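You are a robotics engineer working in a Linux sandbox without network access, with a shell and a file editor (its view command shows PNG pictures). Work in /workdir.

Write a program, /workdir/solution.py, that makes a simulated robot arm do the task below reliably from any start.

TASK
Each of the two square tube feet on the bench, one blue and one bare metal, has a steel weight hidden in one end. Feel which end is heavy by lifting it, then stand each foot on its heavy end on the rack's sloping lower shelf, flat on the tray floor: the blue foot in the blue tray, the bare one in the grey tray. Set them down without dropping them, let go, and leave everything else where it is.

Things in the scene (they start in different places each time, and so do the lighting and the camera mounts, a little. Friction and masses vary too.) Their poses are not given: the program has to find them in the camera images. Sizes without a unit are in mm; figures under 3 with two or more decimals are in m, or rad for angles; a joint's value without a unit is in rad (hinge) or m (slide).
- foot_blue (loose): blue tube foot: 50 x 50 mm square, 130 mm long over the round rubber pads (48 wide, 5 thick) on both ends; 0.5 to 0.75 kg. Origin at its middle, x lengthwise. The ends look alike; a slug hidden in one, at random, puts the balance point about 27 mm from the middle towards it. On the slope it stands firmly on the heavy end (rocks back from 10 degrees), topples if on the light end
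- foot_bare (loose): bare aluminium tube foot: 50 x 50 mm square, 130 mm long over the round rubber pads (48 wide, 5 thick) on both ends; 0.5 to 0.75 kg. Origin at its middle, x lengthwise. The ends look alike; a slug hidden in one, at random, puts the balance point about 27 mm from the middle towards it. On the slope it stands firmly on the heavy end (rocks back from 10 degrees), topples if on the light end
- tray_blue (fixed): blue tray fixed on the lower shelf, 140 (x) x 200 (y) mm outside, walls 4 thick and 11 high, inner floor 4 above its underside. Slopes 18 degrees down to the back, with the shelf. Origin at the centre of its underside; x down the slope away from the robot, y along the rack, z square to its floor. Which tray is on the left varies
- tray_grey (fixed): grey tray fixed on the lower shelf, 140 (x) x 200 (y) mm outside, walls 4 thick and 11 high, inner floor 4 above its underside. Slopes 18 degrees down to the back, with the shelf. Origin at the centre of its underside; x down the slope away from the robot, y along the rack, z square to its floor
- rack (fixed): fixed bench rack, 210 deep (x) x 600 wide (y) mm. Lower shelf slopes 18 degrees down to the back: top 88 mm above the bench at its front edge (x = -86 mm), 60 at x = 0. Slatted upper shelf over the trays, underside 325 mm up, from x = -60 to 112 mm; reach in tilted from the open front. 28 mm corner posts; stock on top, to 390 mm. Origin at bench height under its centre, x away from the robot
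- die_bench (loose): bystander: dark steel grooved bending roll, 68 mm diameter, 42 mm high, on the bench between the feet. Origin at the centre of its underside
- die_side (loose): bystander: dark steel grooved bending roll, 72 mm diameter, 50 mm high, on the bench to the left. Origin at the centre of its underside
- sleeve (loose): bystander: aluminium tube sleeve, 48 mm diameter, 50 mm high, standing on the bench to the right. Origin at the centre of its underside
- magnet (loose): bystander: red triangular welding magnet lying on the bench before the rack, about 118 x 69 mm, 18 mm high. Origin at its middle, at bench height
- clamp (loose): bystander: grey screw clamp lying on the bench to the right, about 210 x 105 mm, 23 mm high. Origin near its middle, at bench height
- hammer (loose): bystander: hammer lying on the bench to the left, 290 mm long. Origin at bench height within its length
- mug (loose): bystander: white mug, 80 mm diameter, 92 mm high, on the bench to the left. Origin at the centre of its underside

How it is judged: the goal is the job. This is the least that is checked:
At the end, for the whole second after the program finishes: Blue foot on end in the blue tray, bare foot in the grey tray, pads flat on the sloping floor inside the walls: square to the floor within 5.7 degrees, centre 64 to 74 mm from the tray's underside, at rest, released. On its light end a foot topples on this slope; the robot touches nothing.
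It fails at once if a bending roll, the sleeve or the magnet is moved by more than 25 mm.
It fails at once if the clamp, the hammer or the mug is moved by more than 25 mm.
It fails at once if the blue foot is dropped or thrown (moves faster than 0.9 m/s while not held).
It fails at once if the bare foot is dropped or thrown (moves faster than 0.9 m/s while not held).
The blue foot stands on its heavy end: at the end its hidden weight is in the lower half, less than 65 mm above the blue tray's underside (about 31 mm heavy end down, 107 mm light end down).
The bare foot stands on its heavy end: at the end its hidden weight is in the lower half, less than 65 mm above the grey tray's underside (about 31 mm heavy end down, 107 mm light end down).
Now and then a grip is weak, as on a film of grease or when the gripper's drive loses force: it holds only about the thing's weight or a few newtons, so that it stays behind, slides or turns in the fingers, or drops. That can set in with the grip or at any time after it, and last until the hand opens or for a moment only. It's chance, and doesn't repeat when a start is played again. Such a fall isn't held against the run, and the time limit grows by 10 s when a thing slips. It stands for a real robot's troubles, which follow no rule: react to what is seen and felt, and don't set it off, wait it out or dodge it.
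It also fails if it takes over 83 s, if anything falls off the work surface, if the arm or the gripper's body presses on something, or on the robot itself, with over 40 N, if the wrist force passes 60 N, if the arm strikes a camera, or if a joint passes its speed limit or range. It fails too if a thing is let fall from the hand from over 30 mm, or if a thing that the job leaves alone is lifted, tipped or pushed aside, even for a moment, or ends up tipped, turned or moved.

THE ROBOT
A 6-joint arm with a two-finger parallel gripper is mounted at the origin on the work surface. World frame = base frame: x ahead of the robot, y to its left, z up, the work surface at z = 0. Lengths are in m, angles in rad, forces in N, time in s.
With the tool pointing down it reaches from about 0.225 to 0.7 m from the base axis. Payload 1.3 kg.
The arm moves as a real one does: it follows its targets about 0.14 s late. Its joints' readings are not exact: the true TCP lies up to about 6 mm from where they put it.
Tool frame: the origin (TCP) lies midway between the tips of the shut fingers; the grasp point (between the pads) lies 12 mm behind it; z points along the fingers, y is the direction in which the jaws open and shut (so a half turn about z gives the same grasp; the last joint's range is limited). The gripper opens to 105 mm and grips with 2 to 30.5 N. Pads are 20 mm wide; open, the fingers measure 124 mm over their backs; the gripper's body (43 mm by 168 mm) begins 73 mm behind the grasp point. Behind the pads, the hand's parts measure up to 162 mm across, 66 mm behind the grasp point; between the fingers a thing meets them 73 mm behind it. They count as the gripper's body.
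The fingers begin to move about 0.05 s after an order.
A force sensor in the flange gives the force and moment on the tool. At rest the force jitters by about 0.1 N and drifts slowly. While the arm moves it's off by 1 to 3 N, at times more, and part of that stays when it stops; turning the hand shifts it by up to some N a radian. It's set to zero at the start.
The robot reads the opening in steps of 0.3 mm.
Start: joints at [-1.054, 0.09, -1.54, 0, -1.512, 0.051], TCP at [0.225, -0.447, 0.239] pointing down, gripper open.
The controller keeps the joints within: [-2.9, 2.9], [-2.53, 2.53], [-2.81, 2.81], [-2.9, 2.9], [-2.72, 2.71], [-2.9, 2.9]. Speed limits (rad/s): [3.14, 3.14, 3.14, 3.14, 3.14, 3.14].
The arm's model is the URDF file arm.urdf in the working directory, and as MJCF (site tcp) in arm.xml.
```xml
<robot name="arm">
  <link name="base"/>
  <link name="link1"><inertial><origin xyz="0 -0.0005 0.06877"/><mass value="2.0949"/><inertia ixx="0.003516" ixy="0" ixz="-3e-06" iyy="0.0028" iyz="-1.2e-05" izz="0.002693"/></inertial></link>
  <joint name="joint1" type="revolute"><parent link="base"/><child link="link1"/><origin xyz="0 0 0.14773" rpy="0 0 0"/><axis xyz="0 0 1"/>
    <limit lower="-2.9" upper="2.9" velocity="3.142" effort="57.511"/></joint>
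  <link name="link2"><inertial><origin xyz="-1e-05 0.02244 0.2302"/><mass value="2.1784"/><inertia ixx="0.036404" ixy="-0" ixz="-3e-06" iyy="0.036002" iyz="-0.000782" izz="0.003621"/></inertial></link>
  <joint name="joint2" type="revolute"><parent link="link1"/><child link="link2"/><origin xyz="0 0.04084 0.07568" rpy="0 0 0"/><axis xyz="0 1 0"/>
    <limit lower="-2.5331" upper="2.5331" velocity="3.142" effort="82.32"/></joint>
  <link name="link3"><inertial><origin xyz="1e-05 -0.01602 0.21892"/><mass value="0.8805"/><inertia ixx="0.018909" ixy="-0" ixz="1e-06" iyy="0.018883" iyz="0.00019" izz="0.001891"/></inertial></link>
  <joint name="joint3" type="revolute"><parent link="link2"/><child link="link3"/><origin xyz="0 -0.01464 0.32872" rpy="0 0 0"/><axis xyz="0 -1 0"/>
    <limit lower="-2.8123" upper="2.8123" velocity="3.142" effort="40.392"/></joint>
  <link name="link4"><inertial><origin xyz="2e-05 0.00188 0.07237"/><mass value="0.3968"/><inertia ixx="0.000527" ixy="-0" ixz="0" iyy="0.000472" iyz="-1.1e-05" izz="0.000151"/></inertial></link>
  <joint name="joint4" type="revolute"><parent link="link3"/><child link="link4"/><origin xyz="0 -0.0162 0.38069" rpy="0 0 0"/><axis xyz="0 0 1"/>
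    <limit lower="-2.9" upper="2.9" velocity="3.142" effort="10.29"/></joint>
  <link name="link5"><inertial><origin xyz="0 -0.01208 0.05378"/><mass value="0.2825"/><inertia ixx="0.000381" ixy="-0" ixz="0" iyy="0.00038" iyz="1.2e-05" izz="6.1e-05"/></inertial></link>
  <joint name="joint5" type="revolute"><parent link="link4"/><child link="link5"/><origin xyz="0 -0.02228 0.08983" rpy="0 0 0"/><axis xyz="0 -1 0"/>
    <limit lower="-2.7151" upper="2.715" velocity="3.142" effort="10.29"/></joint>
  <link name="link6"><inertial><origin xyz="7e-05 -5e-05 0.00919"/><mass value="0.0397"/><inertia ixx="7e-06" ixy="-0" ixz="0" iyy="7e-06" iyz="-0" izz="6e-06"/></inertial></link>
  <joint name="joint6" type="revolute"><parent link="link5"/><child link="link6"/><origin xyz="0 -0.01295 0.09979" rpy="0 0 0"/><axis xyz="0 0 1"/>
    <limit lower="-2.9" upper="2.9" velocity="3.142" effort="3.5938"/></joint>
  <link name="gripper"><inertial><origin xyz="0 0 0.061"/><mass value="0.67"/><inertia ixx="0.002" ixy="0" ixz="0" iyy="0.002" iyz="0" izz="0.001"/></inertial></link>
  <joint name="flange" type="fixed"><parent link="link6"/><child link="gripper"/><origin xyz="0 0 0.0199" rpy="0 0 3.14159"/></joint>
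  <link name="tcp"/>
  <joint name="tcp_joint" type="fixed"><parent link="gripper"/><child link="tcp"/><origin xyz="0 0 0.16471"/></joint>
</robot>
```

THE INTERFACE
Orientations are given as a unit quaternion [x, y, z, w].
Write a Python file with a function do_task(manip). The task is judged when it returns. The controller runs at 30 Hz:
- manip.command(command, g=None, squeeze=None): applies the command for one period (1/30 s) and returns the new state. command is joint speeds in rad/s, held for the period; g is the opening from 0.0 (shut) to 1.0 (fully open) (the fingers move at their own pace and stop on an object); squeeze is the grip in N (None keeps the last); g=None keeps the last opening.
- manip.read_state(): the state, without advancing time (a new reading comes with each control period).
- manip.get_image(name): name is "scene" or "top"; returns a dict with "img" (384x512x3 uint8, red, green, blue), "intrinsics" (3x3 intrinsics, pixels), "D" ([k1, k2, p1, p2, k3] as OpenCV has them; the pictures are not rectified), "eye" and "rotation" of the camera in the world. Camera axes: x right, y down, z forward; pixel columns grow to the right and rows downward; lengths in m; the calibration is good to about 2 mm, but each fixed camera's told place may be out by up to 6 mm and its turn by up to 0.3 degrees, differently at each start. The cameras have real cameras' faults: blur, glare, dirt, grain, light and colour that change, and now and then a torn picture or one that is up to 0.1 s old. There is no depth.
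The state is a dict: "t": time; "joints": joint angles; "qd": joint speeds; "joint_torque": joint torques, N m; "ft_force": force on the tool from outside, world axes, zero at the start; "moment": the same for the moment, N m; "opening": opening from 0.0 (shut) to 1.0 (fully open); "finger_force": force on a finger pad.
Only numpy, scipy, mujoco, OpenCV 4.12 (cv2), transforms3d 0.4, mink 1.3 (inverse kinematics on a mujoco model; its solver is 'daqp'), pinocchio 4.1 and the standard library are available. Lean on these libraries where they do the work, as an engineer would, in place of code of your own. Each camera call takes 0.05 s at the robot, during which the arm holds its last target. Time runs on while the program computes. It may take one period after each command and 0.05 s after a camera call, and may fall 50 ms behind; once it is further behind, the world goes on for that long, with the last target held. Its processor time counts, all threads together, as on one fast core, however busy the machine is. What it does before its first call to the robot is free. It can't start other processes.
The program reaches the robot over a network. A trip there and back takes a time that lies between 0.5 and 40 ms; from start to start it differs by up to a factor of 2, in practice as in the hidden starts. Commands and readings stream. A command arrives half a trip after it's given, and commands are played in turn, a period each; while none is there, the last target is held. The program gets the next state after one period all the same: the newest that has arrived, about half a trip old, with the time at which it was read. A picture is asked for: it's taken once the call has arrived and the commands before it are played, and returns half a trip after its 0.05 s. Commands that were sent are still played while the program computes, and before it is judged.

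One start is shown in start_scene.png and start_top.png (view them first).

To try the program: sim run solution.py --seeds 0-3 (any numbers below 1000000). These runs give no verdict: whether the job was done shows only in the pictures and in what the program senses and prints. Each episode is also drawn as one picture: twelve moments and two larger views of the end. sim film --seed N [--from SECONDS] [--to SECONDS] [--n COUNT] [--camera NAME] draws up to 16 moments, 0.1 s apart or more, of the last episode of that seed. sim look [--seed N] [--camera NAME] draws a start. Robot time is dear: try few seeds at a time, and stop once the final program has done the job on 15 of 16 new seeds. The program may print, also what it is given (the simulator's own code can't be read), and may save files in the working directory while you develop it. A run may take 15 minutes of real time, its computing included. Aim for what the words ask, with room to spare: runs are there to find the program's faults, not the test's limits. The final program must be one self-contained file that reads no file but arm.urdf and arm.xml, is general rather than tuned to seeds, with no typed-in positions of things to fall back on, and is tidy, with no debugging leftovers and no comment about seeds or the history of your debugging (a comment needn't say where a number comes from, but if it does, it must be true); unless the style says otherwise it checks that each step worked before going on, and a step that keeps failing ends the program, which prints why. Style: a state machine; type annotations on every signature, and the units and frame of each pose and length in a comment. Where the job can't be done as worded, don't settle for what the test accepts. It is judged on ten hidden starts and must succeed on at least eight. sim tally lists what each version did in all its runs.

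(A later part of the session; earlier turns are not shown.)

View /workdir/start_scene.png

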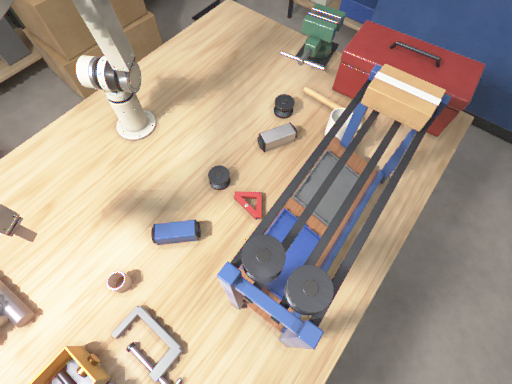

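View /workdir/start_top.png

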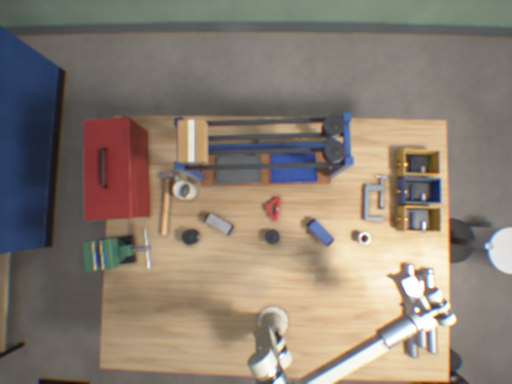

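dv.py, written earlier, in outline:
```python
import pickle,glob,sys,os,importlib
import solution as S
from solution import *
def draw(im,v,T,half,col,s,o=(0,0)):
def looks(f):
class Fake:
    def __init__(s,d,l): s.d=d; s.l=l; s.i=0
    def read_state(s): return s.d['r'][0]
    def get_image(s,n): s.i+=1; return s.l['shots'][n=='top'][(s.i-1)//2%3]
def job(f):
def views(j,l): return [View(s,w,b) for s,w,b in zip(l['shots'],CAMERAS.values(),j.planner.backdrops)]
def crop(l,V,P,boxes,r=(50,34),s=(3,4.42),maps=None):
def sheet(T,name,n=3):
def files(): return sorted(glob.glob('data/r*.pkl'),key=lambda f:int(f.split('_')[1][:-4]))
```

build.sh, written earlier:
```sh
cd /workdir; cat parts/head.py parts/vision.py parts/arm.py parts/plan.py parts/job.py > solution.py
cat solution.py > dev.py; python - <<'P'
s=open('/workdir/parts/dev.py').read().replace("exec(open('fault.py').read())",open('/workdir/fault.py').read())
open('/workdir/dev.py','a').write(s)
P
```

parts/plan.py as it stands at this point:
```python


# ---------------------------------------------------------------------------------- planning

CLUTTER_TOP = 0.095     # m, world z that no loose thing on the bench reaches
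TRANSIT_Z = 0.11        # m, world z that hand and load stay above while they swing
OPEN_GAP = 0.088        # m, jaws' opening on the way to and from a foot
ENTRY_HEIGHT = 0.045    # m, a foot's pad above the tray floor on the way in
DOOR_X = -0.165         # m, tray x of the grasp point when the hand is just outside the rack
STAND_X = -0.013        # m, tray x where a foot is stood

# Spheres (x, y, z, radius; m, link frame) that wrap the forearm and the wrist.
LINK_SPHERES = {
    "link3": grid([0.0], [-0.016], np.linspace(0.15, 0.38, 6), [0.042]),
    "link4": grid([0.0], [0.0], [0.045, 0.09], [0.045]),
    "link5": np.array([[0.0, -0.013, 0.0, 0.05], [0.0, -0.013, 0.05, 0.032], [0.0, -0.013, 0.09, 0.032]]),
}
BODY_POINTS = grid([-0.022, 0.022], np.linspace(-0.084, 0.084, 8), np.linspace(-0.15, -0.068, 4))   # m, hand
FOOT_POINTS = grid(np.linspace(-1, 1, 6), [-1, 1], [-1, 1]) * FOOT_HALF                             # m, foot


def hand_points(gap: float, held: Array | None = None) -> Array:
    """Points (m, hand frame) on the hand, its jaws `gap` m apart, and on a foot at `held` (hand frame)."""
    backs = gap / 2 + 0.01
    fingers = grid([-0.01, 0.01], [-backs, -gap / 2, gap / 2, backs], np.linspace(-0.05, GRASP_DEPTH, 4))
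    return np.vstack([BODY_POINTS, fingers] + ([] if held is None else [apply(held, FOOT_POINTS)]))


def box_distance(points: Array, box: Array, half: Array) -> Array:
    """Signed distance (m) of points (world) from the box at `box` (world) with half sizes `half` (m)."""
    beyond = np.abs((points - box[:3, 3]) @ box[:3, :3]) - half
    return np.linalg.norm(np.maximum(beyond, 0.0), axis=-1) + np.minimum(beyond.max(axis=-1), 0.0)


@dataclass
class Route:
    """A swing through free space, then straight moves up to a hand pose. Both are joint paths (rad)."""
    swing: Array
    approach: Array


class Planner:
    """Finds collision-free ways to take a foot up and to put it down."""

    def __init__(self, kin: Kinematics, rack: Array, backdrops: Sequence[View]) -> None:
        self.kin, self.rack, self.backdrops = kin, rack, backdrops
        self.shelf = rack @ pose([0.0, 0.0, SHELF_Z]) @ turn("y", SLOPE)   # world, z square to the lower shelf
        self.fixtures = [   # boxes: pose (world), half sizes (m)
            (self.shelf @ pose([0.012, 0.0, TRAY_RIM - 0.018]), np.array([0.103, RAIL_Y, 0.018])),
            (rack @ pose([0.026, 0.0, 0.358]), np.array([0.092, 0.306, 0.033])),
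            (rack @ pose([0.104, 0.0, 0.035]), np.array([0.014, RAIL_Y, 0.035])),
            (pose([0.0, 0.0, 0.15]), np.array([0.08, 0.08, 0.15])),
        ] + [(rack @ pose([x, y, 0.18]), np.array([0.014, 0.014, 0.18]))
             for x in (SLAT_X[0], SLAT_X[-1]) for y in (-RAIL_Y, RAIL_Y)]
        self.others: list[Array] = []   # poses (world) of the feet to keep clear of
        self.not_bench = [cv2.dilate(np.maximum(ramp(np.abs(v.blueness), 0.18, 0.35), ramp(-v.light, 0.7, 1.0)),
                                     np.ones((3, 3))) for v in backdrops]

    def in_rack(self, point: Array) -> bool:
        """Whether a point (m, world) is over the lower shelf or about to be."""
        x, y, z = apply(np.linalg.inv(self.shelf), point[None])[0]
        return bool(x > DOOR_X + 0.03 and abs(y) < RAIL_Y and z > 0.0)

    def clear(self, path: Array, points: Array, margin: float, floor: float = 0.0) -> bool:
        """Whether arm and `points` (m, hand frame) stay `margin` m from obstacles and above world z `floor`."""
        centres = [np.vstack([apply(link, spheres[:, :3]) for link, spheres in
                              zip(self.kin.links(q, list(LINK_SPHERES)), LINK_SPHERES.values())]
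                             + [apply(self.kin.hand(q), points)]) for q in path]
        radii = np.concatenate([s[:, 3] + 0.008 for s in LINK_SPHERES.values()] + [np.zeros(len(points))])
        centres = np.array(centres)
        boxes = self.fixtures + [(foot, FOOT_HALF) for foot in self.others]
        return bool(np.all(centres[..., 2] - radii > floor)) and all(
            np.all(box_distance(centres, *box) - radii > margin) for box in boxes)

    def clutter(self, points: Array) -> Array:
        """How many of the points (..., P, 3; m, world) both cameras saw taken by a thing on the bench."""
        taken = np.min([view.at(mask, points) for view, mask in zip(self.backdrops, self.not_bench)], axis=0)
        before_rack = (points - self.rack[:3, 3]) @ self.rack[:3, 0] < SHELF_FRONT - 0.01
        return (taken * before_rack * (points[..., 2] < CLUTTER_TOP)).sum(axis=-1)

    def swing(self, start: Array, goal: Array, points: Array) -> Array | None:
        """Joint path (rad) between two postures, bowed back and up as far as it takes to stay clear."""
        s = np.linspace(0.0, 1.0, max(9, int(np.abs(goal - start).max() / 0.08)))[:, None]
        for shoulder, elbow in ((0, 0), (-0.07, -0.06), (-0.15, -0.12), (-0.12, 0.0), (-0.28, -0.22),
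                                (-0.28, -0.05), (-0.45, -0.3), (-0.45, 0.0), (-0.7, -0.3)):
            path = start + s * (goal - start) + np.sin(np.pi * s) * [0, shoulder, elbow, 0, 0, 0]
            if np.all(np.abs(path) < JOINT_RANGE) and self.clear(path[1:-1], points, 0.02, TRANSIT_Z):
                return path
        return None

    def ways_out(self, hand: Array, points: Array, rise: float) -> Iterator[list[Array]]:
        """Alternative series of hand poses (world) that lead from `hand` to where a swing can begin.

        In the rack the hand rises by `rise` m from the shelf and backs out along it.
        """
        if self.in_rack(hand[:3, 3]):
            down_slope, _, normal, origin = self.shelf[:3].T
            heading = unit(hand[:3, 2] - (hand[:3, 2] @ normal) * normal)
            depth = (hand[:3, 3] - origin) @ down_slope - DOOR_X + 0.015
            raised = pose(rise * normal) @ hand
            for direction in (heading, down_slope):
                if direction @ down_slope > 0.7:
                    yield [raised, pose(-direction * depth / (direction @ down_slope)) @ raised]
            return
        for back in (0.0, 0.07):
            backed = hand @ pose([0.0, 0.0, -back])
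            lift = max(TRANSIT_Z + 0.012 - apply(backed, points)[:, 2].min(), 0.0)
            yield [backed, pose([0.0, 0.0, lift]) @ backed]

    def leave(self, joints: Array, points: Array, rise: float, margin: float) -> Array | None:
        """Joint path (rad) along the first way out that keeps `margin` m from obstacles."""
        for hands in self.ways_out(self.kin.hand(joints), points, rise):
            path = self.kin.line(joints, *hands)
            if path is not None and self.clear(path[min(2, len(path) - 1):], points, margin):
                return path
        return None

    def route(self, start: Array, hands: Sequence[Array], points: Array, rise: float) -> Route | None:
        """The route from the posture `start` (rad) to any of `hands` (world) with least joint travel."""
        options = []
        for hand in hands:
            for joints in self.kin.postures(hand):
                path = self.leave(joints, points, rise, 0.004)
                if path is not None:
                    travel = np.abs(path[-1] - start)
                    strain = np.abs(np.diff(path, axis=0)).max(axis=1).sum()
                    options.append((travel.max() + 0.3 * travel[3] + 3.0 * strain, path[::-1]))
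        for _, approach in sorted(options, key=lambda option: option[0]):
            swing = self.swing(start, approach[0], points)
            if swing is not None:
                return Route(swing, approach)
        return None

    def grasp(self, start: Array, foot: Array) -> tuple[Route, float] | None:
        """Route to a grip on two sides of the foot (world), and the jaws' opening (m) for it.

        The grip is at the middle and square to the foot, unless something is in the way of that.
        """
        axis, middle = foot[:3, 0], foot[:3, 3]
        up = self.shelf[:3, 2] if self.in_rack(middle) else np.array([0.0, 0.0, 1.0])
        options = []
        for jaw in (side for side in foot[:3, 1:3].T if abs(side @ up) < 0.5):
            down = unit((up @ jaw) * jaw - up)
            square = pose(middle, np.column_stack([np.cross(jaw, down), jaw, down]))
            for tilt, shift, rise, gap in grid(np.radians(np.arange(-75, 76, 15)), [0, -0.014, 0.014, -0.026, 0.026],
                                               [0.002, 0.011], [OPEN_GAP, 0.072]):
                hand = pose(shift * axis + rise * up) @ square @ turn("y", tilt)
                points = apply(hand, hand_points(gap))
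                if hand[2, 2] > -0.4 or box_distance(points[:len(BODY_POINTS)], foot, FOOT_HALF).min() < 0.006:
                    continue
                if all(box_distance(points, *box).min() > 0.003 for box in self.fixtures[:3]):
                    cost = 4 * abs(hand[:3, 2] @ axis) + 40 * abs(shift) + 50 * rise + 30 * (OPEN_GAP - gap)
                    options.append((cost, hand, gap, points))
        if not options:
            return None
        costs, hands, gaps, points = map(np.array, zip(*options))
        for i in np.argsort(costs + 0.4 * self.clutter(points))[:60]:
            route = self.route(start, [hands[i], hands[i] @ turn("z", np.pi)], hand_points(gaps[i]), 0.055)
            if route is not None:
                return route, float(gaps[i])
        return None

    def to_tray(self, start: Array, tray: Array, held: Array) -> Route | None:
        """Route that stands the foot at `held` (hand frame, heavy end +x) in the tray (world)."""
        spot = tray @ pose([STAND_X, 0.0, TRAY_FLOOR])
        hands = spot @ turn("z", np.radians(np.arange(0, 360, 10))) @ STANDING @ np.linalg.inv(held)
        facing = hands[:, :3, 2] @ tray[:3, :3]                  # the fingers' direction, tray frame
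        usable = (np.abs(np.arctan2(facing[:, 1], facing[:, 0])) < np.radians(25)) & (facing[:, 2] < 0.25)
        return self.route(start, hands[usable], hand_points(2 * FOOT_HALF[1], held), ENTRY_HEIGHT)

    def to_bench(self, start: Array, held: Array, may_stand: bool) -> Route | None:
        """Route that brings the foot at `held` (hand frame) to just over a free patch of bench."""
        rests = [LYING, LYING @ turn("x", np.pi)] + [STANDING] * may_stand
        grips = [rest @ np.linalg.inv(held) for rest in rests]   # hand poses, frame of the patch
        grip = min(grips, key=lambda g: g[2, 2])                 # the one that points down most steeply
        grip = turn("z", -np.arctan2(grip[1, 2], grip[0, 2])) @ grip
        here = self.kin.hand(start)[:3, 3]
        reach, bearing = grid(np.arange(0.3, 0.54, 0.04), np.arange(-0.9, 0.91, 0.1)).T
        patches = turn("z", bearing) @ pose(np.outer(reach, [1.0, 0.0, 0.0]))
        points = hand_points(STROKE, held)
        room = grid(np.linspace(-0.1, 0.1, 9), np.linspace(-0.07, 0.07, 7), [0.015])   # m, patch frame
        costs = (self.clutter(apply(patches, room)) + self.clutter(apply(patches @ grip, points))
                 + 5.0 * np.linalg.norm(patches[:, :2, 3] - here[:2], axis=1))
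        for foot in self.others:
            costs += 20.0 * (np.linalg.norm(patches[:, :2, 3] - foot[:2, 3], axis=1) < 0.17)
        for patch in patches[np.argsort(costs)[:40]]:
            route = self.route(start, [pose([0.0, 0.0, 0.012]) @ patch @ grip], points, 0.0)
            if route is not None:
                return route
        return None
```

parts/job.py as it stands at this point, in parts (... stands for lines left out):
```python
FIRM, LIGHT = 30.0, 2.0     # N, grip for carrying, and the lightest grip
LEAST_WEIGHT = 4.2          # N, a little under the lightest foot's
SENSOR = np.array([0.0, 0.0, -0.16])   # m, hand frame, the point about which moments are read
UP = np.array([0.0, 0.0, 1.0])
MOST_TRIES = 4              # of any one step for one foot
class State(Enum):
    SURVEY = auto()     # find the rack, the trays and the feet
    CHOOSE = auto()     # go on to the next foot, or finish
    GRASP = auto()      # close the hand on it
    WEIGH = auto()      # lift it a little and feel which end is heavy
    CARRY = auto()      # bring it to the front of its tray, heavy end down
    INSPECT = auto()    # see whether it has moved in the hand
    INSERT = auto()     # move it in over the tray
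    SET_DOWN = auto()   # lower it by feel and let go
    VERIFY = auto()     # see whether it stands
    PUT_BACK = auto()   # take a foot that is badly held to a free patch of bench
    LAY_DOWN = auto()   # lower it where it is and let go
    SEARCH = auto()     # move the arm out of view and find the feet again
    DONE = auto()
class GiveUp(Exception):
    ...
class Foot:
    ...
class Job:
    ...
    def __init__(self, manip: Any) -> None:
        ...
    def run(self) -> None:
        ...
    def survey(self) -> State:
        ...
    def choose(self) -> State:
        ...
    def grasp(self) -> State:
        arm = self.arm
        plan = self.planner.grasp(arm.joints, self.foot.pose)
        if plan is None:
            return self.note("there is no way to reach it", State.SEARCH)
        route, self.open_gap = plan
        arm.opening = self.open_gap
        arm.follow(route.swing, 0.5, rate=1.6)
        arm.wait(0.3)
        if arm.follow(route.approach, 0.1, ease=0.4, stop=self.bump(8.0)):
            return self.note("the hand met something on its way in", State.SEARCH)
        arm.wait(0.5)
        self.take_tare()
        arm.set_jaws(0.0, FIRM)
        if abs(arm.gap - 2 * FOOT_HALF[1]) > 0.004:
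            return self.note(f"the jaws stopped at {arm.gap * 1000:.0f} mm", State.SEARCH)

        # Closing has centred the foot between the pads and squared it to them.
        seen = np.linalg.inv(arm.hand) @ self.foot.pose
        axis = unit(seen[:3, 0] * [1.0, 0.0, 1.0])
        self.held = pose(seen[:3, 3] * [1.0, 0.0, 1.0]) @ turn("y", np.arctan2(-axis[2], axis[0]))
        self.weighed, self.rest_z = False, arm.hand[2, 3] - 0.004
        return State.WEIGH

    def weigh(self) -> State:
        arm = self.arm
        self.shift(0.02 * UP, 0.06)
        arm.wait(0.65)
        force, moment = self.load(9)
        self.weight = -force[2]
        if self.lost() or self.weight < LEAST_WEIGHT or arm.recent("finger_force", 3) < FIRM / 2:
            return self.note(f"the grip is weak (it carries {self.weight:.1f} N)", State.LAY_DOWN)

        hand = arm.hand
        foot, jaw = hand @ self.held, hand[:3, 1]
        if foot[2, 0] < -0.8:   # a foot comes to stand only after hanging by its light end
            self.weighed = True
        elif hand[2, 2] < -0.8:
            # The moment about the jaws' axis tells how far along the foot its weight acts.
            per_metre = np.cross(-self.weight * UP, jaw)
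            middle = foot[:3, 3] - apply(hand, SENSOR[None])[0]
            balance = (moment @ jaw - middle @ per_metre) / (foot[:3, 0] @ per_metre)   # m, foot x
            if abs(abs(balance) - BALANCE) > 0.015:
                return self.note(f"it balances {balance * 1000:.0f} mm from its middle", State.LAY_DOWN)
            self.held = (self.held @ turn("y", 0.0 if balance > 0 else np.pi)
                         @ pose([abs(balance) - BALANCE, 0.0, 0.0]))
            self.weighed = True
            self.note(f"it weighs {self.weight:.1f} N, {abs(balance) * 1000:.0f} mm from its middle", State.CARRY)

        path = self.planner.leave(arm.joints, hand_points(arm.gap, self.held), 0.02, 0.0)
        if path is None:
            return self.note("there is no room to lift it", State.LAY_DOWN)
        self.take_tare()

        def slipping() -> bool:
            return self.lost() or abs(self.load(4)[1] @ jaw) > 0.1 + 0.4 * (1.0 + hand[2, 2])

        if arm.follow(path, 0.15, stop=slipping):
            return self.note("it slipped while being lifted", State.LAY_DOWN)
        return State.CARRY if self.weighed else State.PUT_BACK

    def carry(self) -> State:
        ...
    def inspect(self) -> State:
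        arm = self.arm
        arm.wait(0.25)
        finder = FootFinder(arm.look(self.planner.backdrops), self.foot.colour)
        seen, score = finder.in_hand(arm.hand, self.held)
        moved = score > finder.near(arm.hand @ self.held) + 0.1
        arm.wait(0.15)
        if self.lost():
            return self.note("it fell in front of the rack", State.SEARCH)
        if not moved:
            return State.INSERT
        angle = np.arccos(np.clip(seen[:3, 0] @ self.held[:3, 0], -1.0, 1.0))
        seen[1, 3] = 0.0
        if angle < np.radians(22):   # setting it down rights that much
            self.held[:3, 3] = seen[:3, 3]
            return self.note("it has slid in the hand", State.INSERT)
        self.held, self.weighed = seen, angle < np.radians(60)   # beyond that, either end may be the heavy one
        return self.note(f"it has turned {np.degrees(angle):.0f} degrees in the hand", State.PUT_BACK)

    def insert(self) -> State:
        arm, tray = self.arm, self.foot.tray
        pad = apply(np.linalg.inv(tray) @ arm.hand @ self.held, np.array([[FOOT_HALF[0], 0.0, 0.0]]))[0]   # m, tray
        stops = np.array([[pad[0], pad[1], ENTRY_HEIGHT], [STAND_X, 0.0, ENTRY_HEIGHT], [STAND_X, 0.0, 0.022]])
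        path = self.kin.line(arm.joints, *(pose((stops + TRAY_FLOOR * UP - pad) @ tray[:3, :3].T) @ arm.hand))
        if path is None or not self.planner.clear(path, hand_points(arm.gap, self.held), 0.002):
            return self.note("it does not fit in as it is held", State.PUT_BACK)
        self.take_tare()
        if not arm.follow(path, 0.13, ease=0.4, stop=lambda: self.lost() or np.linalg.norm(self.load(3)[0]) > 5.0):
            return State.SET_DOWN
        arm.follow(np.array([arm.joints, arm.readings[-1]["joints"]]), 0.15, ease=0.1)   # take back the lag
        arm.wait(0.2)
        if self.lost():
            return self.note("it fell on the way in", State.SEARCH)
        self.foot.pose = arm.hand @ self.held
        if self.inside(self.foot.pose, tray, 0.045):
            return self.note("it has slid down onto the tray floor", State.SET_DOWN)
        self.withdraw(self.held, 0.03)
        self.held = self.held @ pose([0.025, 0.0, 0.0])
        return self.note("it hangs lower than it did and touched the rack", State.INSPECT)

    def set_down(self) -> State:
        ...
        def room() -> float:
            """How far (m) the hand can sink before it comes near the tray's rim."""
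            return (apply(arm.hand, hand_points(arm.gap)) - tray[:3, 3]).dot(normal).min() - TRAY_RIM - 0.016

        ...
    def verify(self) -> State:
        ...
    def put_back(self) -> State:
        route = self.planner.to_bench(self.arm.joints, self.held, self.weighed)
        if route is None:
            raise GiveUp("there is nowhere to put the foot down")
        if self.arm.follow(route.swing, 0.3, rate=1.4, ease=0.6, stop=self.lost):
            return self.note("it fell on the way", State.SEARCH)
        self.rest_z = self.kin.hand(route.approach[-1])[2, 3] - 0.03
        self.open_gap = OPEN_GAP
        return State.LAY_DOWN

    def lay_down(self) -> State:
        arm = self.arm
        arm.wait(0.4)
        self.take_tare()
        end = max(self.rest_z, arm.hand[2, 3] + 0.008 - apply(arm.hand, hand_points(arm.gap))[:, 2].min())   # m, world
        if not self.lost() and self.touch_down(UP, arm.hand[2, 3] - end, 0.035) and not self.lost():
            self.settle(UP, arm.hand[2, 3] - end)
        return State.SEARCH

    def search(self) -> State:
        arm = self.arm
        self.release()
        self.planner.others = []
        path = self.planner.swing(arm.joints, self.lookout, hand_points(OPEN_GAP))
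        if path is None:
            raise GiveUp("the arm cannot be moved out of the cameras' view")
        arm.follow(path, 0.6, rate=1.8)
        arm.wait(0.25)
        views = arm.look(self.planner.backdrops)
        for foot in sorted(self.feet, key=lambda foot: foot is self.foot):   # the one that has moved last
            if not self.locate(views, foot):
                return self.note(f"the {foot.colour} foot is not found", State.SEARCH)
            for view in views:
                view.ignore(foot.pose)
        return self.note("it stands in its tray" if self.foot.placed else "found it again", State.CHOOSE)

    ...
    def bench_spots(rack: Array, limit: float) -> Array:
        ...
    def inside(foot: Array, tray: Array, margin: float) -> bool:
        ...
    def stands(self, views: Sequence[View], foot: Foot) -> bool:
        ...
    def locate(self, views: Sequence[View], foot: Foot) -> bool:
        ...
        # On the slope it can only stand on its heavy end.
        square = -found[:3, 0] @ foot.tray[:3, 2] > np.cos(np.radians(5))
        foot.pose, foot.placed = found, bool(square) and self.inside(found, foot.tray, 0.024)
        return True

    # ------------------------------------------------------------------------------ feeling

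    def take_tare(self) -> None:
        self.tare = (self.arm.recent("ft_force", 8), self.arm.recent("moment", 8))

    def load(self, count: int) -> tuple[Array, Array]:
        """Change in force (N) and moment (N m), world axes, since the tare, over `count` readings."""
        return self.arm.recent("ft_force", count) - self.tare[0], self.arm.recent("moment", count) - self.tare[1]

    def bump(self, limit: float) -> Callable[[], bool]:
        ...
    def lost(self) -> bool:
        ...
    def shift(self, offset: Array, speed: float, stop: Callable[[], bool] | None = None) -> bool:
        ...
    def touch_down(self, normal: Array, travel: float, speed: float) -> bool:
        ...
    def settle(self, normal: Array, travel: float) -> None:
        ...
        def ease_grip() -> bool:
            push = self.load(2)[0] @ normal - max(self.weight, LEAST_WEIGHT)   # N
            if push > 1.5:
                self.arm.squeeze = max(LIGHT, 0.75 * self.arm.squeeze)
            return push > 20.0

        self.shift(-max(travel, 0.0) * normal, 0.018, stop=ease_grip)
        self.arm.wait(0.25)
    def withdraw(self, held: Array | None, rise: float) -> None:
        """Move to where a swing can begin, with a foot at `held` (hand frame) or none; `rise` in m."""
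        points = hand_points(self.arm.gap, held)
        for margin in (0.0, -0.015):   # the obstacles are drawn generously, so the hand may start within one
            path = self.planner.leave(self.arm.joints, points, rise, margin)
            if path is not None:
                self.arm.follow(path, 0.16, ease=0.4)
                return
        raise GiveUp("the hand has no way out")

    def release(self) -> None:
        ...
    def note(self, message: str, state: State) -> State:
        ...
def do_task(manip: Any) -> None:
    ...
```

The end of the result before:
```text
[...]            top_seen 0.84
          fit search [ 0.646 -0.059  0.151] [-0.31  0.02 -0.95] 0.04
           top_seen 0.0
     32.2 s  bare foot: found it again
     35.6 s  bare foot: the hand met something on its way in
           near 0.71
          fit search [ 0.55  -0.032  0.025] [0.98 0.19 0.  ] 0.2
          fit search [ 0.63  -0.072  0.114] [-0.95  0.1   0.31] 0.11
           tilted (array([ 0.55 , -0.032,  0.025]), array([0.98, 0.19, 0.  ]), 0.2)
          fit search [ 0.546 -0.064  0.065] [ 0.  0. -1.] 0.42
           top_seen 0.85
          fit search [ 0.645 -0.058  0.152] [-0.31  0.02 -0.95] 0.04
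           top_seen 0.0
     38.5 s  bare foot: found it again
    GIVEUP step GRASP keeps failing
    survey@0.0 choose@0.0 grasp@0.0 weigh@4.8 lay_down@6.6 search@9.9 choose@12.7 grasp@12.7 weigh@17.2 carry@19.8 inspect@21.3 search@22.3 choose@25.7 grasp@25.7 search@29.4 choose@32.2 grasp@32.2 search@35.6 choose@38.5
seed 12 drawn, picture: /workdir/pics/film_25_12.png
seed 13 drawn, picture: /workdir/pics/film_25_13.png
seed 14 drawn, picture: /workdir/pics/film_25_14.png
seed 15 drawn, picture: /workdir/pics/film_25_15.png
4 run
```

```bash
cd /workdir; wc -l solution.py parts/*; sim film --seed 15 --from 21 --to 30.5 --n 12 --camera scene
cat > d4.py <<'E'
from dv import *
f=[f for f in files() if '41686135' in f][-1]; j,d,L=job(f); B=[]
for l in L:
    if l['state']=='search':
        V=views(j,l); ft=j.feet[1]; j.foot=ft; j.locate(V,ft); B.append(crop(l,V,ft.pose[:3,3],[(ft.pose,(0,0,255))]));B.append(crop(l,V,ft.pose[:3,3],[]))
        r,g=j.planner.grasp(j.lookout,ft.pose); print(ft.pose,'\n',j.kin.hand(r.approach[-1]),g,r.approach[[0,-1]])
sheet(B[:4],'pics/b.png',2)
k=[e for e in d['ev'] if e[0]=='search'][2][1]
for r in d['r'][k-45:k+4:2]: print(round(r['t'],2),j.kin.hand(r['joints'])[:3,3],r['ft_force'],r['moment'])
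E
python d4.py
```

View /workdir/pics/b.png

```text
  1154 solution.py
   150 parts/arm.py
    62 parts/dev.py
    88 parts/head.py
   393 parts/job.py
   190 parts/plan.py
   333 parts/vision.py
  2370 total
picture: /workdir/pics/part_1_15.png
[[-0.76  -0.65   0.     0.456]
 [ 0.65  -0.76   0.     0.182]
 [ 0.     0.     1.     0.025]
 [ 0.     0.     0.     1.   ]] 
 [[ 0.76  -0.65   0.     0.456]
 [-0.65  -0.76   0.     0.182]
 [ 0.    -0.    -1.     0.027]
 [ 0.     0.     0.     1.   ]] 0.088 [[ 0.43   0.128 -1.752 -0.    -1.262  1.137]
 [ 0.43   0.265 -1.844  0.    -1.033  1.137]]
[[-0.76  -0.649  0.     0.456]
 [ 0.649 -0.76   0.     0.181]
 [ 0.     0.     1.     0.025]
 [ 0.     0.     0.     1.   ]] 
 [[ 0.76  -0.649  0.     0.456]
 [-0.649 -0.76   0.     0.181]
 [ 0.    -0.    -1.     0.027]
 [ 0.     0.     0.     1.   ]] 0.088 [[ 0.43   0.127 -1.753 -0.    -1.262  1.137]
 [ 0.43   0.265 -1.845  0.    -1.032  1.137]]
[[-0.76  -0.65   0.     0.456]
 [ 0.65  -0.76   0.     0.182]
 [ 0.     0.     1.     0.025]
 [ 0.     0.     0.     1.   ]] 
 [[ 0.76  -0.65   0.     0.456]
 [-0.65  -0.76   0.     0.182]
 [ 0.    -0.    -1.     0.027]
 [ 0.     0.     0.     1.   ]] 0.088 [[ 0.43   0.128 -1.752 -0.    -1.262  1.137]
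 [ 0.43   0.265 -1.844  0.    -1.032  1.137]]
[[-0.758 -0.652  0.     0.456]
 [ 0.652 -0.758  0.     0.181]
 [ 0.     0.     1.     0.025]
 [ 0.     0.     0.     1.   ]] 
 [[ 0.758 -0.652  0.     0.456]
 [-0.652 -0.758  0.     0.181]
 [ 0.    -0.    -1.     0.027]
 [ 0.     0.     0.     1.   ]] 0.088 [[ 0.43   0.128 -1.752 -0.    -1.262  1.14 ]
 [ 0.43   0.265 -1.844  0.    -1.033  1.14 ]]
27.94 [ 0.501 -0.31   0.164] [-1.505 -1.178 -1.455] [0.22  0.238 0.03 ]
28.01 [ 0.516 -0.281  0.161] [-3.476  0.934 -1.161] [0.21  0.266 0.011]
28.07 [ 0.529 -0.251  0.158] [-3.548 -0.431 -3.558] [0.162 0.271 0.035]
28.14 [ 0.538 -0.22   0.155] [-3.015  0.148 -3.149] [0.134 0.298 0.051]
28.21 [ 0.545 -0.188  0.151] [-2.458  0.536 -2.394] [0.147 0.315 0.043]
28.27 [ 0.55  -0.157  0.148] [-0.593  1.55  -1.9  ] [0.11  0.332 0.04 ]
28.34 [ 0.551 -0.128  0.144] [ 0.274 -0.601 -2.288] [-0.063  0.243 -0.14 ]
28.41 [ 0.554 -0.105  0.148] [ 1.183 -2.673  7.037] [ 0.069 -0.99  -0.251]
28.48 [ 0.555 -0.087  0.149] [ 1.371 -1.872  7.619] [ 0.286 -1.137 -0.054]
28.54 [ 0.555 -0.076  0.149] [-0.493  0.561  7.877] [ 0.411 -1.163  0.069]
28.61 [ 0.554 -0.069  0.148] [-1.478  1.266  7.849] [ 0.45  -1.125  0.124]
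28.68 [ 0.554 -0.067  0.148] [-1.65   1.187  8.402] [ 0.465 -1.097  0.15 ]
28.74 [ 0.554 -0.066  0.148] [-1.474  0.52   7.819] [ 0.47  -1.078  0.144]
28.81 [ 0.554 -0.065  0.148] [-1.238  0.355  7.677] [ 0.455 -1.054  0.153]
28.88 [ 0.554 -0.065  0.148] [-1.143  0.682  7.796] [ 0.454 -1.051  0.146]
28.94 [ 0.554 -0.065  0.148] [-1.088  0.237  7.464] [ 0.457 -1.047  0.147]
29.01 [ 0.554 -0.065  0.148] [-1.284  0.267  7.307] [ 0.461 -1.042  0.132]
29.07 [ 0.554 -0.065  0.148] [-1.088 -0.064  7.015] [ 0.43  -0.975  0.131]
29.14 [ 0.554 -0.065  0.148] [-1.647 -0.285  7.032] [ 0.409 -0.89   0.102]
29.21 [ 0.555 -0.065  0.147] [-1.134 -0.269 11.391] [ 0.646 -1.631  0.199]
29.27 [ 0.556 -0.064  0.146] [-0.878  1.742 15.989] [ 0.956 -2.424  0.311]
29.34 [ 0.559 -0.064  0.146] [-0.75   2.054 19.857] [ 1.194 -3.15   0.384]
29.41 [ 0.562 -0.063  0.145] [ 0.124  2.825 23.887] [ 1.47  -3.937  0.476]
29.48 [ 0.564 -0.063  0.144] [ 2.245  3.367 28.18 ] [ 1.656 -4.52   0.525]
29.54 [ 0.566 -0.063  0.144] [ 2.126  4.105 29.093] [ 1.737 -4.753  0.549]
```

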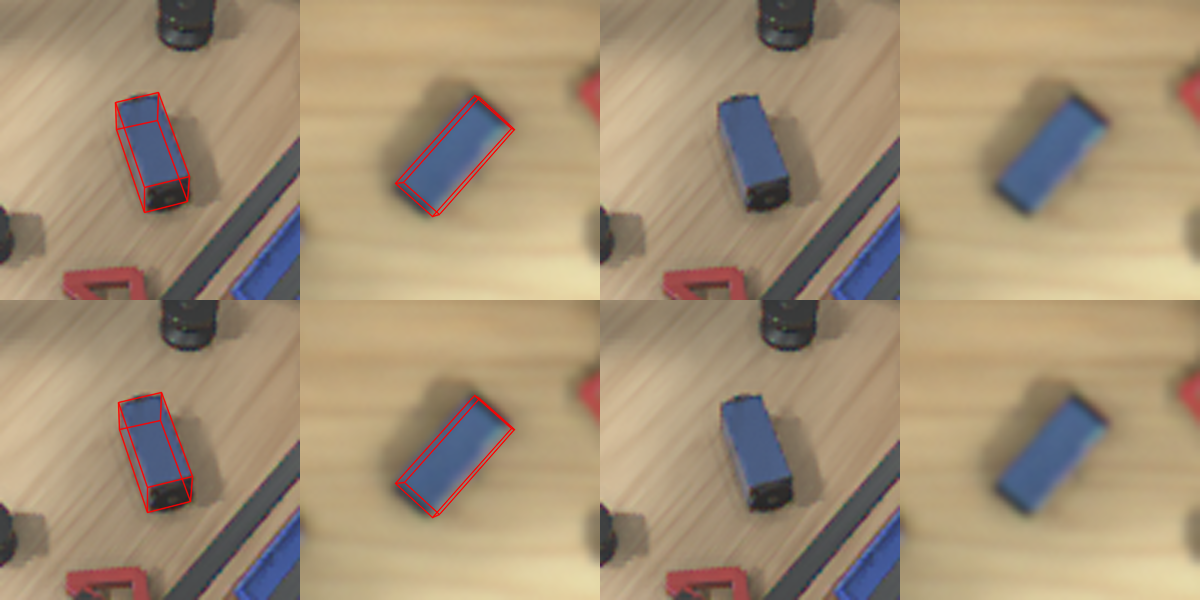

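```bash
cd /workdir; python - <<'E'
import re
s=open('parts/plan.py').read()
def rep(a,b,n=1):
    global s
    assert s.count(a)>=1,a
    s=s.replace(a,b)
rep('''TRANSIT_Z = 0.11        # m, world z that hand and load stay above while they swing
''','''CARRY_Z = 0.11          # m, world z that a carried foot stays above in a swing
EMPTY_Z = 0.148         # m, the same for the empty hand, which may pass over a standing foot
''')
a=s.index('def hand_points'); b=s.index('def box_distance')
s=s[:a]+'''@dataclass
class Hull:
    """The hand with what it holds."""
    points: Array   # m, hand frame, on its outside
    floor: float    # m, world z that it stays above in a swing

    @staticmethod
    def of(gap: float, held: Array | None = None) -> Hull:
        """The hand with its jaws `gap` m apart, empty or with a foot at `held` (hand frame)."""
        backs = gap / 2 + 0.01
        fingers = grid([-0.01, 0.01], [-backs, -gap / 2, gap / 2, backs], np.linspace(-0.05, GRASP_DEPTH, 4))
        if held is None:
            return Hull(np.vstack([BODY_POINTS, fingers]), EMPTY_Z)
        return Hull(np.vstack([BODY_POINTS, fingers, apply(held, FOOT_POINTS)]), CARRY_Z)

    def height(self, hand: Array) -> float:
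        """Least z (m) of the hull with the hand at this pose, in the frame the pose is given in."""
        return float(apply(hand, self.points)[:, 2].min())


'''+s[b:]
rep("def clear(self, path: Array, points: Array, margin","def clear(self, path: Array, hull: Hull, margin")
rep("Whether arm and `points` (m, hand frame) stay `margin` m from obstacles and above world z `floor`.","Whether the joint path (rad) keeps `margin` m from obstacles and above world z `floor` (m).")
rep("[apply(self.kin.hand(q), points)]","[apply(self.kin.hand(q), hull.points)]")
rep("np.zeros(len(points))","np.zeros(len(hull.points))")
rep("goal: Array, points: Array)","goal: Array, hull: Hull)")
rep("self.clear(path[1:-1], points, 0.02, TRANSIT_Z)","self.clear(path[1:-1], hull, 0.02, hull.floor)")
rep("hand: Array, points: Array, rise","hand: Array, hull: Hull, rise")
rep("max(TRANSIT_Z + 0.012 - apply(backed, points)[:, 2].min(), 0.0)","max(hull.floor + 0.012 - hull.height(backed), 0.0)")
rep("joints: Array, points: Array, rise","joints: Array, hull: Hull, rise")
rep("self.kin.hand(joints), points, rise)","self.kin.hand(joints), hull, rise)")
rep("len(path) - 1):], points, margin)","len(path) - 1):], hull, margin)")
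rep("Sequence[Array], points: Array, rise","Sequence[Array], hull: Hull, rise")
rep("self.leave(joints, points, rise","self.leave(joints, hull, rise")
rep("self.swing(start, approach[0], points)","self.swing(start, approach[0], hull)")
rep('''        """The route from the posture `start` (rad) to any of `hands` (world) with least joint travel."""
''','''        """A route from the posture `start` (rad) to one of `hands` (world); `rise` as for `ways_out`.

        It prefers little joint travel, and a swing that ends over bare bench.
        """
        ground = grid(*[np.linspace(-0.05, 0.05, 5)] * 2, [0.01])   # m, world axes
''')
rep('''                    options.append((travel.max() + 0.3 * travel[3] + 3.0 * strain, path[::-1]))''','''                    below = self.clutter(ground + self.kin.hand(path[-1])[:3, 3] * [1.0, 1.0, 0.0])
                    options.append((travel.max() + 0.3 * travel[3] + 3.0 * strain + 0.2 * below, path[::-1]))''')
rep("points = apply(hand, hand_points(gap))","points = apply(hand, hulls[gap].points)")
rep('''        options = []
        for jaw in''','''        hulls = {gap: Hull.of(gap) for gap in (OPEN_GAP, 0.072)}
        options = []
        for jaw in''')
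rep("[0.002, 0.011], [OPEN_GAP, 0.072]):","[0.002, 0.011], list(hulls)):")
rep("hand_points(gaps[i])","hulls[gaps[i]]")
rep("hand_points(2 * FOOT_HALF[1], held)","Hull.of(2 * FOOT_HALF[1], held)")
rep("points = hand_points(STROKE, held)","hull = Hull.of(STROKE, held)")
rep("apply(patches @ grip, points)","apply(patches @ grip, hull.points)")
rep("@ grip], points, 0.0)","@ grip], hull, 0.0)")
rep("+ [STANDING] * may_stand","+ ([STANDING] if may_stand else [])")
open('parts/plan.py','w').write(s)

s=open('parts/arm.py').read()
rep('''    def look(''','''    def recoil(self) -> None:
        """After a bump, pull the target, which runs ahead of the arm, back to where the arm is."""
        goal = np.array(self.readings[-1]["joints"])
        count = int(np.abs(goal - self.joints).max() / PERIOD / 0.8) + 1
        for joints in np.linspace(self.joints, goal, count + 1)[1:]:
            self.step(joints)
        self.wait(0.2)

    def look(''')
open('parts/arm.py','w').write(s)

s=open('parts/job.py').read()
rep('''        if arm.follow(route.approach, 0.1, ease=0.4, stop=self.bump(8.0)):
''','''        self.take_tare(3)
        if arm.follow(route.approach, 0.08, ease=0.4, stop=lambda: self.bumped(6.0)):
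            arm.recoil()
''')
rep("arm.wait(0.3)\n        self.take_tare(3)","arm.wait(0.4)\n        self.take_tare(3)")
a=s.index('    def bump('); b=s.index('    def lost(')
s=s[:a]+'''    def bumped(self, limit: float) -> bool:
        """Whether the force has changed by over `limit` N since the tare."""
        return bool(np.linalg.norm(self.load(2)[0]) > limit)

'''+s[b:]
rep('''    def take_tare(self) -> None:
        self.tare = (self.arm.recent("ft_force", 8), self.arm.recent("moment", 8))''','''    def take_tare(self, count: int = 8) -> None:
        """Take the mean of the last `count` readings as zero: the sensor shifts whenever the hand turns."""
        self.tare = (self.arm.recent("ft_force", count), self.arm.recent("moment", count))''')
rep("hand_points(arm.gap, self.held), 0.02, 0.0)","Hull.of(arm.gap, self.held), 0.02, 0.0)")
rep("hand_points(arm.gap, self.held), 0.002)","Hull.of(arm.gap, self.held), 0.002)")
rep('''arm.follow(path, 0.13, ease=0.4, stop=lambda: self.lost() or np.linalg.norm(self.load(3)[0]) > 5.0):''','''arm.follow(path, 0.11, ease=0.4, stop=lambda: self.lost() or self.bumped(5.5)):''')
rep('''        arm.follow(np.array([arm.joints, arm.readings[-1]["joints"]]), 0.15, ease=0.1)   # take back the lag
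        arm.wait(0.2)
''','''        arm.recoil()
''')
rep("self.inside(self.foot.pose, tray, 0.045)","self.inside(self.foot.pose, tray, 0.032)")
rep("(apply(arm.hand, hand_points(arm.gap)) - tray[:3, 3]).dot(normal).min() - TRAY_RIM","Hull.of(arm.gap).height(np.linalg.inv(tray) @ arm.hand) - TRAY_RIM")
rep('''        self.rest_z = self.kin.hand(route.approach[-1])[2, 3] - 0.03
        self.open_gap = OPEN_GAP
''','''        self.rest_z, self.open_gap = 0.0, OPEN_GAP
''')
rep("arm.hand[2, 3] + 0.008 - apply(arm.hand, hand_points(arm.gap))[:, 2].min())","arm.hand[2, 3] + 0.008 - Hull.of(arm.gap).height(arm.hand))")
rep('''            self.settle(UP, arm.hand[2, 3] - end)''','''            arm.squeeze = LIGHT
            self.settle(UP, min(arm.hand[2, 3] - end, 0.035))''')
rep("hand_points(OPEN_GAP))","Hull.of(OPEN_GAP))")
rep('''            return push > 20.0

        self.shift(-max(travel, 0.0) * normal, 0.018, stop=ease_grip)
''','''            return push > 9.0

        if self.shift(-max(travel, 0.0) * normal, 0.018, stop=ease_grip):
            self.arm.recoil()
''')
rep("points = hand_points(self.arm.gap, held)","hull = Hull.of(self.arm.gap, held)")
rep("self.planner.leave(self.arm.joints, points, rise","self.planner.leave(self.arm.joints, hull, rise")
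rep("self.held, self.weighed = seen, angle < np.radians(60)   # beyond that, either end may be the heavy one","self.held = seen\n        self.weighed = bool(angle < np.radians(60))   # beyond that, either end may be the heavy one")
open('parts/job.py','w').write(s)
E
grep -n hand_points parts/*; 
cat > fault.py <<'E'
FAULT={'87140294':[('carry',1,0.3,0.15,4.),('insert',2,1.6,99,2.5)],'63754000':[('carry',1,0.2,0.6,4.)],'09823807':[('carry',1,1.3,99,4.)],'41686135':[('weigh',1,1.7,99,4.),('inspect',2,0.1,99,2.)]}
E
sh build.sh; sim run dev.py --seeds 12-15 | grep -v -e "fit search" -e top_seen; sim tally
```

```text
seed 12: ran (13.06 s, 0.47 s of it while the program computed)
  peaks (forces smoothed over 0.04 s; joint_speed as a share of its limit): {'wrist_N': 11.97, 'joint_speed': 0.5}
  printed:
    tag 87140294
          fit survey [0.427 0.217 0.025] [-0.98  0.2   0.  ] 0.67
          fit survey [ 0.459 -0.243  0.025] [0.51 0.86 0.  ] 0.63
      7.0 s  bare foot: it weighs 7.2 N, 27 mm from its middle
       INJECT ('carry', 1, 0.3, 0.15, 4.0) 8.51
          in_hand [0.009 0.003 0.02 ] -71.4 0.62
           near 0.19
     11.6 s  bare foot: it has turned 71 degrees in the hand
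    GIVEUP there is nowhere to put the foot down
    survey@0.0 choose@0.0 grasp@0.0 weigh@5.7 carry@8.2 inspect@10.6 put_back@11.6
seed 13: ran (13.14 s, 0.54 s of it while the program computed)
  peaks (forces smoothed over 0.04 s; joint_speed as a share of its limit): {'wrist_N': 7.43, 'joint_speed': 0.49}
  printed:
    tag 63754000
          fit survey [0.435 0.255 0.025] [1.   0.08 0.  ] 0.66
          fit survey [ 0.415 -0.195  0.025] [0.04 1.   0.  ] 0.6
      7.0 s  bare foot: it weighs 6.4 N, 19 mm from its middle
       INJECT ('carry', 1, 0.2, 0.6, 4.0) 8.4
          in_hand [0.012 0.006 0.027] -72.6 0.61
           near 0.22
     11.7 s  bare foot: it has turned 73 degrees in the hand
    GIVEUP there is nowhere to put the foot down
    survey@0.0 choose@0.0 grasp@0.0 weigh@5.7 carry@8.2 inspect@10.7 put_back@11.7
seed 14: ran (52.8 s, 2.65 s of it while the program computed)
  peaks (forces smoothed over 0.04 s; joint_speed as a share of its limit): {'wrist_N': 8.03, 'joint_speed': 0.56}
  printed:
    tag 09823807
          fit survey [ 0.442 -0.178  0.025] [0.12 0.99 0.  ] 0.61
          fit survey [0.444 0.219 0.025] [-0.97  0.24  0.  ] 0.65
      7.1 s  blue foot: it weighs 6.5 N, 24 mm from its middle
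       INJECT ('carry', 1, 1.3, 99, 4.0) 9.62
          in_hand [0.03  0.009 0.003] -16.5 0.59
           near 0.43
     11.2 s  blue foot: it has slid in the hand
          settle h -3.0 travel 0.022 push [-0.6  3.3  6.5  7.5  6.8  7.4  7.2  7.2  7.2  7.5  7.5] ff [4. 4. 4. 4. 4. 4. 4.]
          fit verify [0.755 0.117 0.116] [-0.31 -0.02 -0.95] 0.29
     19.3 s  blue foot: the blue foot is not seen standing
           near 0.64
           tilted (array([0.794, 0.123, 0.082]), array([0.97, 0.15, 0.19]), 0.69)
     22.7 s  blue foot: found it again
     30.4 s  bare foot: it weighs 7.4 N, 26 mm from its middle
          in_hand [ 0.015  0.003 -0.001] 0.3 0.55
           near 0.53
          settle h 8.4 travel 0.019 push [-1.2  3.3  6.1  3.3  3.6  3.4  2.7  3.4  3.4  3.5] ff [30. 12.  2.  2.  2.  2.]
          fit verify [ 0.703 -0.123  0.137] [-0.31 -0.02 -0.95] 0.61
     41.8 s  bare foot: it stands in its tray
     41.8 s  blue foot: there is no way to reach it
           tilted (array([0.791, 0.122, 0.082]), array([0.97, 0.13, 0.18]), 0.69)
     45.3 s  blue foot: found it again
     45.3 s  blue foot: there is no way to reach it
           tilted (array([0.795, 0.122, 0.082]), array([0.96, 0.09, 0.28]), 0.71)
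     48.0 s  blue foot: found it again
     48.0 s  blue foot: there is no way to reach it
           tilted (array([0.789, 0.119, 0.085]), array([ 0.98,  0.18, -0.01]), 0.69)
     50.7 s  blue foot: found it again
    GIVEUP step GRASP keeps failing
    survey@0.0 choose@0.0 grasp@0.0 weigh@5.8 carry@8.3 inspect@10.2 insert@11.2 set_down@13.4 verify@19.1 search@19.3 choose@22.7 grasp@22.7 weigh@29.1 carry@31.6 inspect@33.8 insert@34.7 set_down@36.7 verify@41.6 choose@41.8 grasp@41.8 search@41.8 choose@45.3 grasp@45.3 search@45.3 choose@48.0 grasp@48.0 search@48.0 choose@50.7
seed 15: ran (54.42 s, 2.11 s of it while the program computed)
  peaks (forces smoothed over 0.04 s; joint_speed as a share of its limit): {'wrist_N': 10.75, 'joint_speed': 0.55}
  printed:
    tag 41686135
          fit survey [0.457 0.184 0.025] [-0.76  0.65  0.  ] 0.7
          fit survey [ 0.422 -0.221  0.025] [-0.49  0.87  0.  ] 0.66
      6.8 s  bare foot: it weighs 6.9 N, 27 mm from its middle
       INJECT ('weigh', 1, 1.7, 99, 4.0) 7.32
      7.5 s  bare foot: it slipped while being lifted
          settle h -118.0 travel 0.035 push [0.6 5.5 5.9 5.8 6.4 6.4 6.3 6.4 6.3 6.5 6.7 6.9 7.  6.4 6.6] ff [4. 4. 4. 4. 4. 4. 4. 4. 4. 4.]
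           near 0.71
           tilted (array([ 0.395, -0.214,  0.025]), array([-0.53,  0.85,  0.  ]), 0.18)
     13.7 s  bare foot: found it again
          in_hand [ 0.015 -0.    -0.002] 3.2 0.46
           near 0.45
          settle h 3.0 travel 0.022 push [-2.1  1.5  5.2  3.9  2.9  2.4  2.8  2.8  3.4  2.7  2.6] ff [30. 22.  2.  2.  2.  2.  2.]
          fit verify [ 0.694 -0.083  0.135] [-0.31  0.02 -0.95] 0.55
     31.3 s  bare foot: it stands in its tray
     38.0 s  blue foot: it weighs 5.7 N, 22 mm from its middle
       INJECT ('inspect', 2, 0.1, 99, 2.0) 41.08
          in_hand [ 0.051  0.015 -0.027] 25.4 0.13
           near 0.07
     41.9 s  blue foot: it fell in front of the rack
           tilted (array([0.593, 0.111, 0.025]), array([0.26, 0.97, 0.  ]), 0.49)
     45.4 s  blue foot: found it again
     45.4 s  blue foot: there is no way to reach it
           tilted (array([0.594, 0.111, 0.025]), array([0.27, 0.96, 0.  ]), 0.49)
     47.7 s  blue foot: found it again
     47.7 s  blue foot: there is no way to reach it
           tilted (array([0.594, 0.111, 0.025]), array([0.27, 0.96, 0.  ]), 0.49)
     49.9 s  blue foot: found it again
     49.9 s  blue foot: there is no way to reach it
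           tilted (array([0.594, 0.111, 0.025]), array([0.26, 0.97, 0.  ]), 0.49)
     52.3 s  blue foot: found it again
    GIVEUP step GRASP keeps failing
    survey@0.0 choose@0.0 grasp@0.0 weigh@5.6 lay_down@7.5 search@10.7 choose@13.7 grasp@13.7 weigh@18.9 carry@21.3 inspect@22.9 insert@23.8 set_down@25.8 verify@31.1 choose@31.3 grasp@31.3 weigh@36.8 carry@39.2 inspect@41.0 search@41.9 choose@45.4 grasp@45.4 search@45.4 choose@47.7 grasp@47.7 search@47.7 choose@49.9 grasp@49.9 search@49.9 choose@52.3
seed 12 drawn, picture: /workdir/pics/film_29_12.png
seed 13 drawn, picture: /workdir/pics/film_29_13.png
seed 14 drawn, picture: /workdir/pics/film_29_14.png
seed 15 drawn, picture: /workdir/pics/film_29_15.png
4 run
version 1, probe.py: 12 runs, on seeds 0-11; peak wrist force 0 N, highest fall 0 mm, largest shift of a thing to be left alone 0 mm
version 2, exp1.py: 1 runs, on seeds 1; peak wrist force 8 N, highest fall 0 mm, largest shift of a thing to be left alone 424 mm
version 3, dev.py: 6 runs, on seeds 12-17; peak wrist force 18 N, highest fall 48 mm, largest shift of a thing to be left alone 540 mm
version 4, dev.py: 2 runs, on seeds 16-17; peak wrist force 8 N, highest fall 1 mm, largest shift of a thing to be left alone 509 mm
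version 5, dev.py: 4 runs, on seeds 12-15; peak wrist force 32 N, highest fall 90 mm, largest shift of a thing to be left alone 541 mm
version 6, dev.py: 4 runs, on seeds 12-15; peak wrist force 12 N, highest fall 79 mm, largest shift of a thing to be left alone 574 mm
The program as it stands hasn't run.
```

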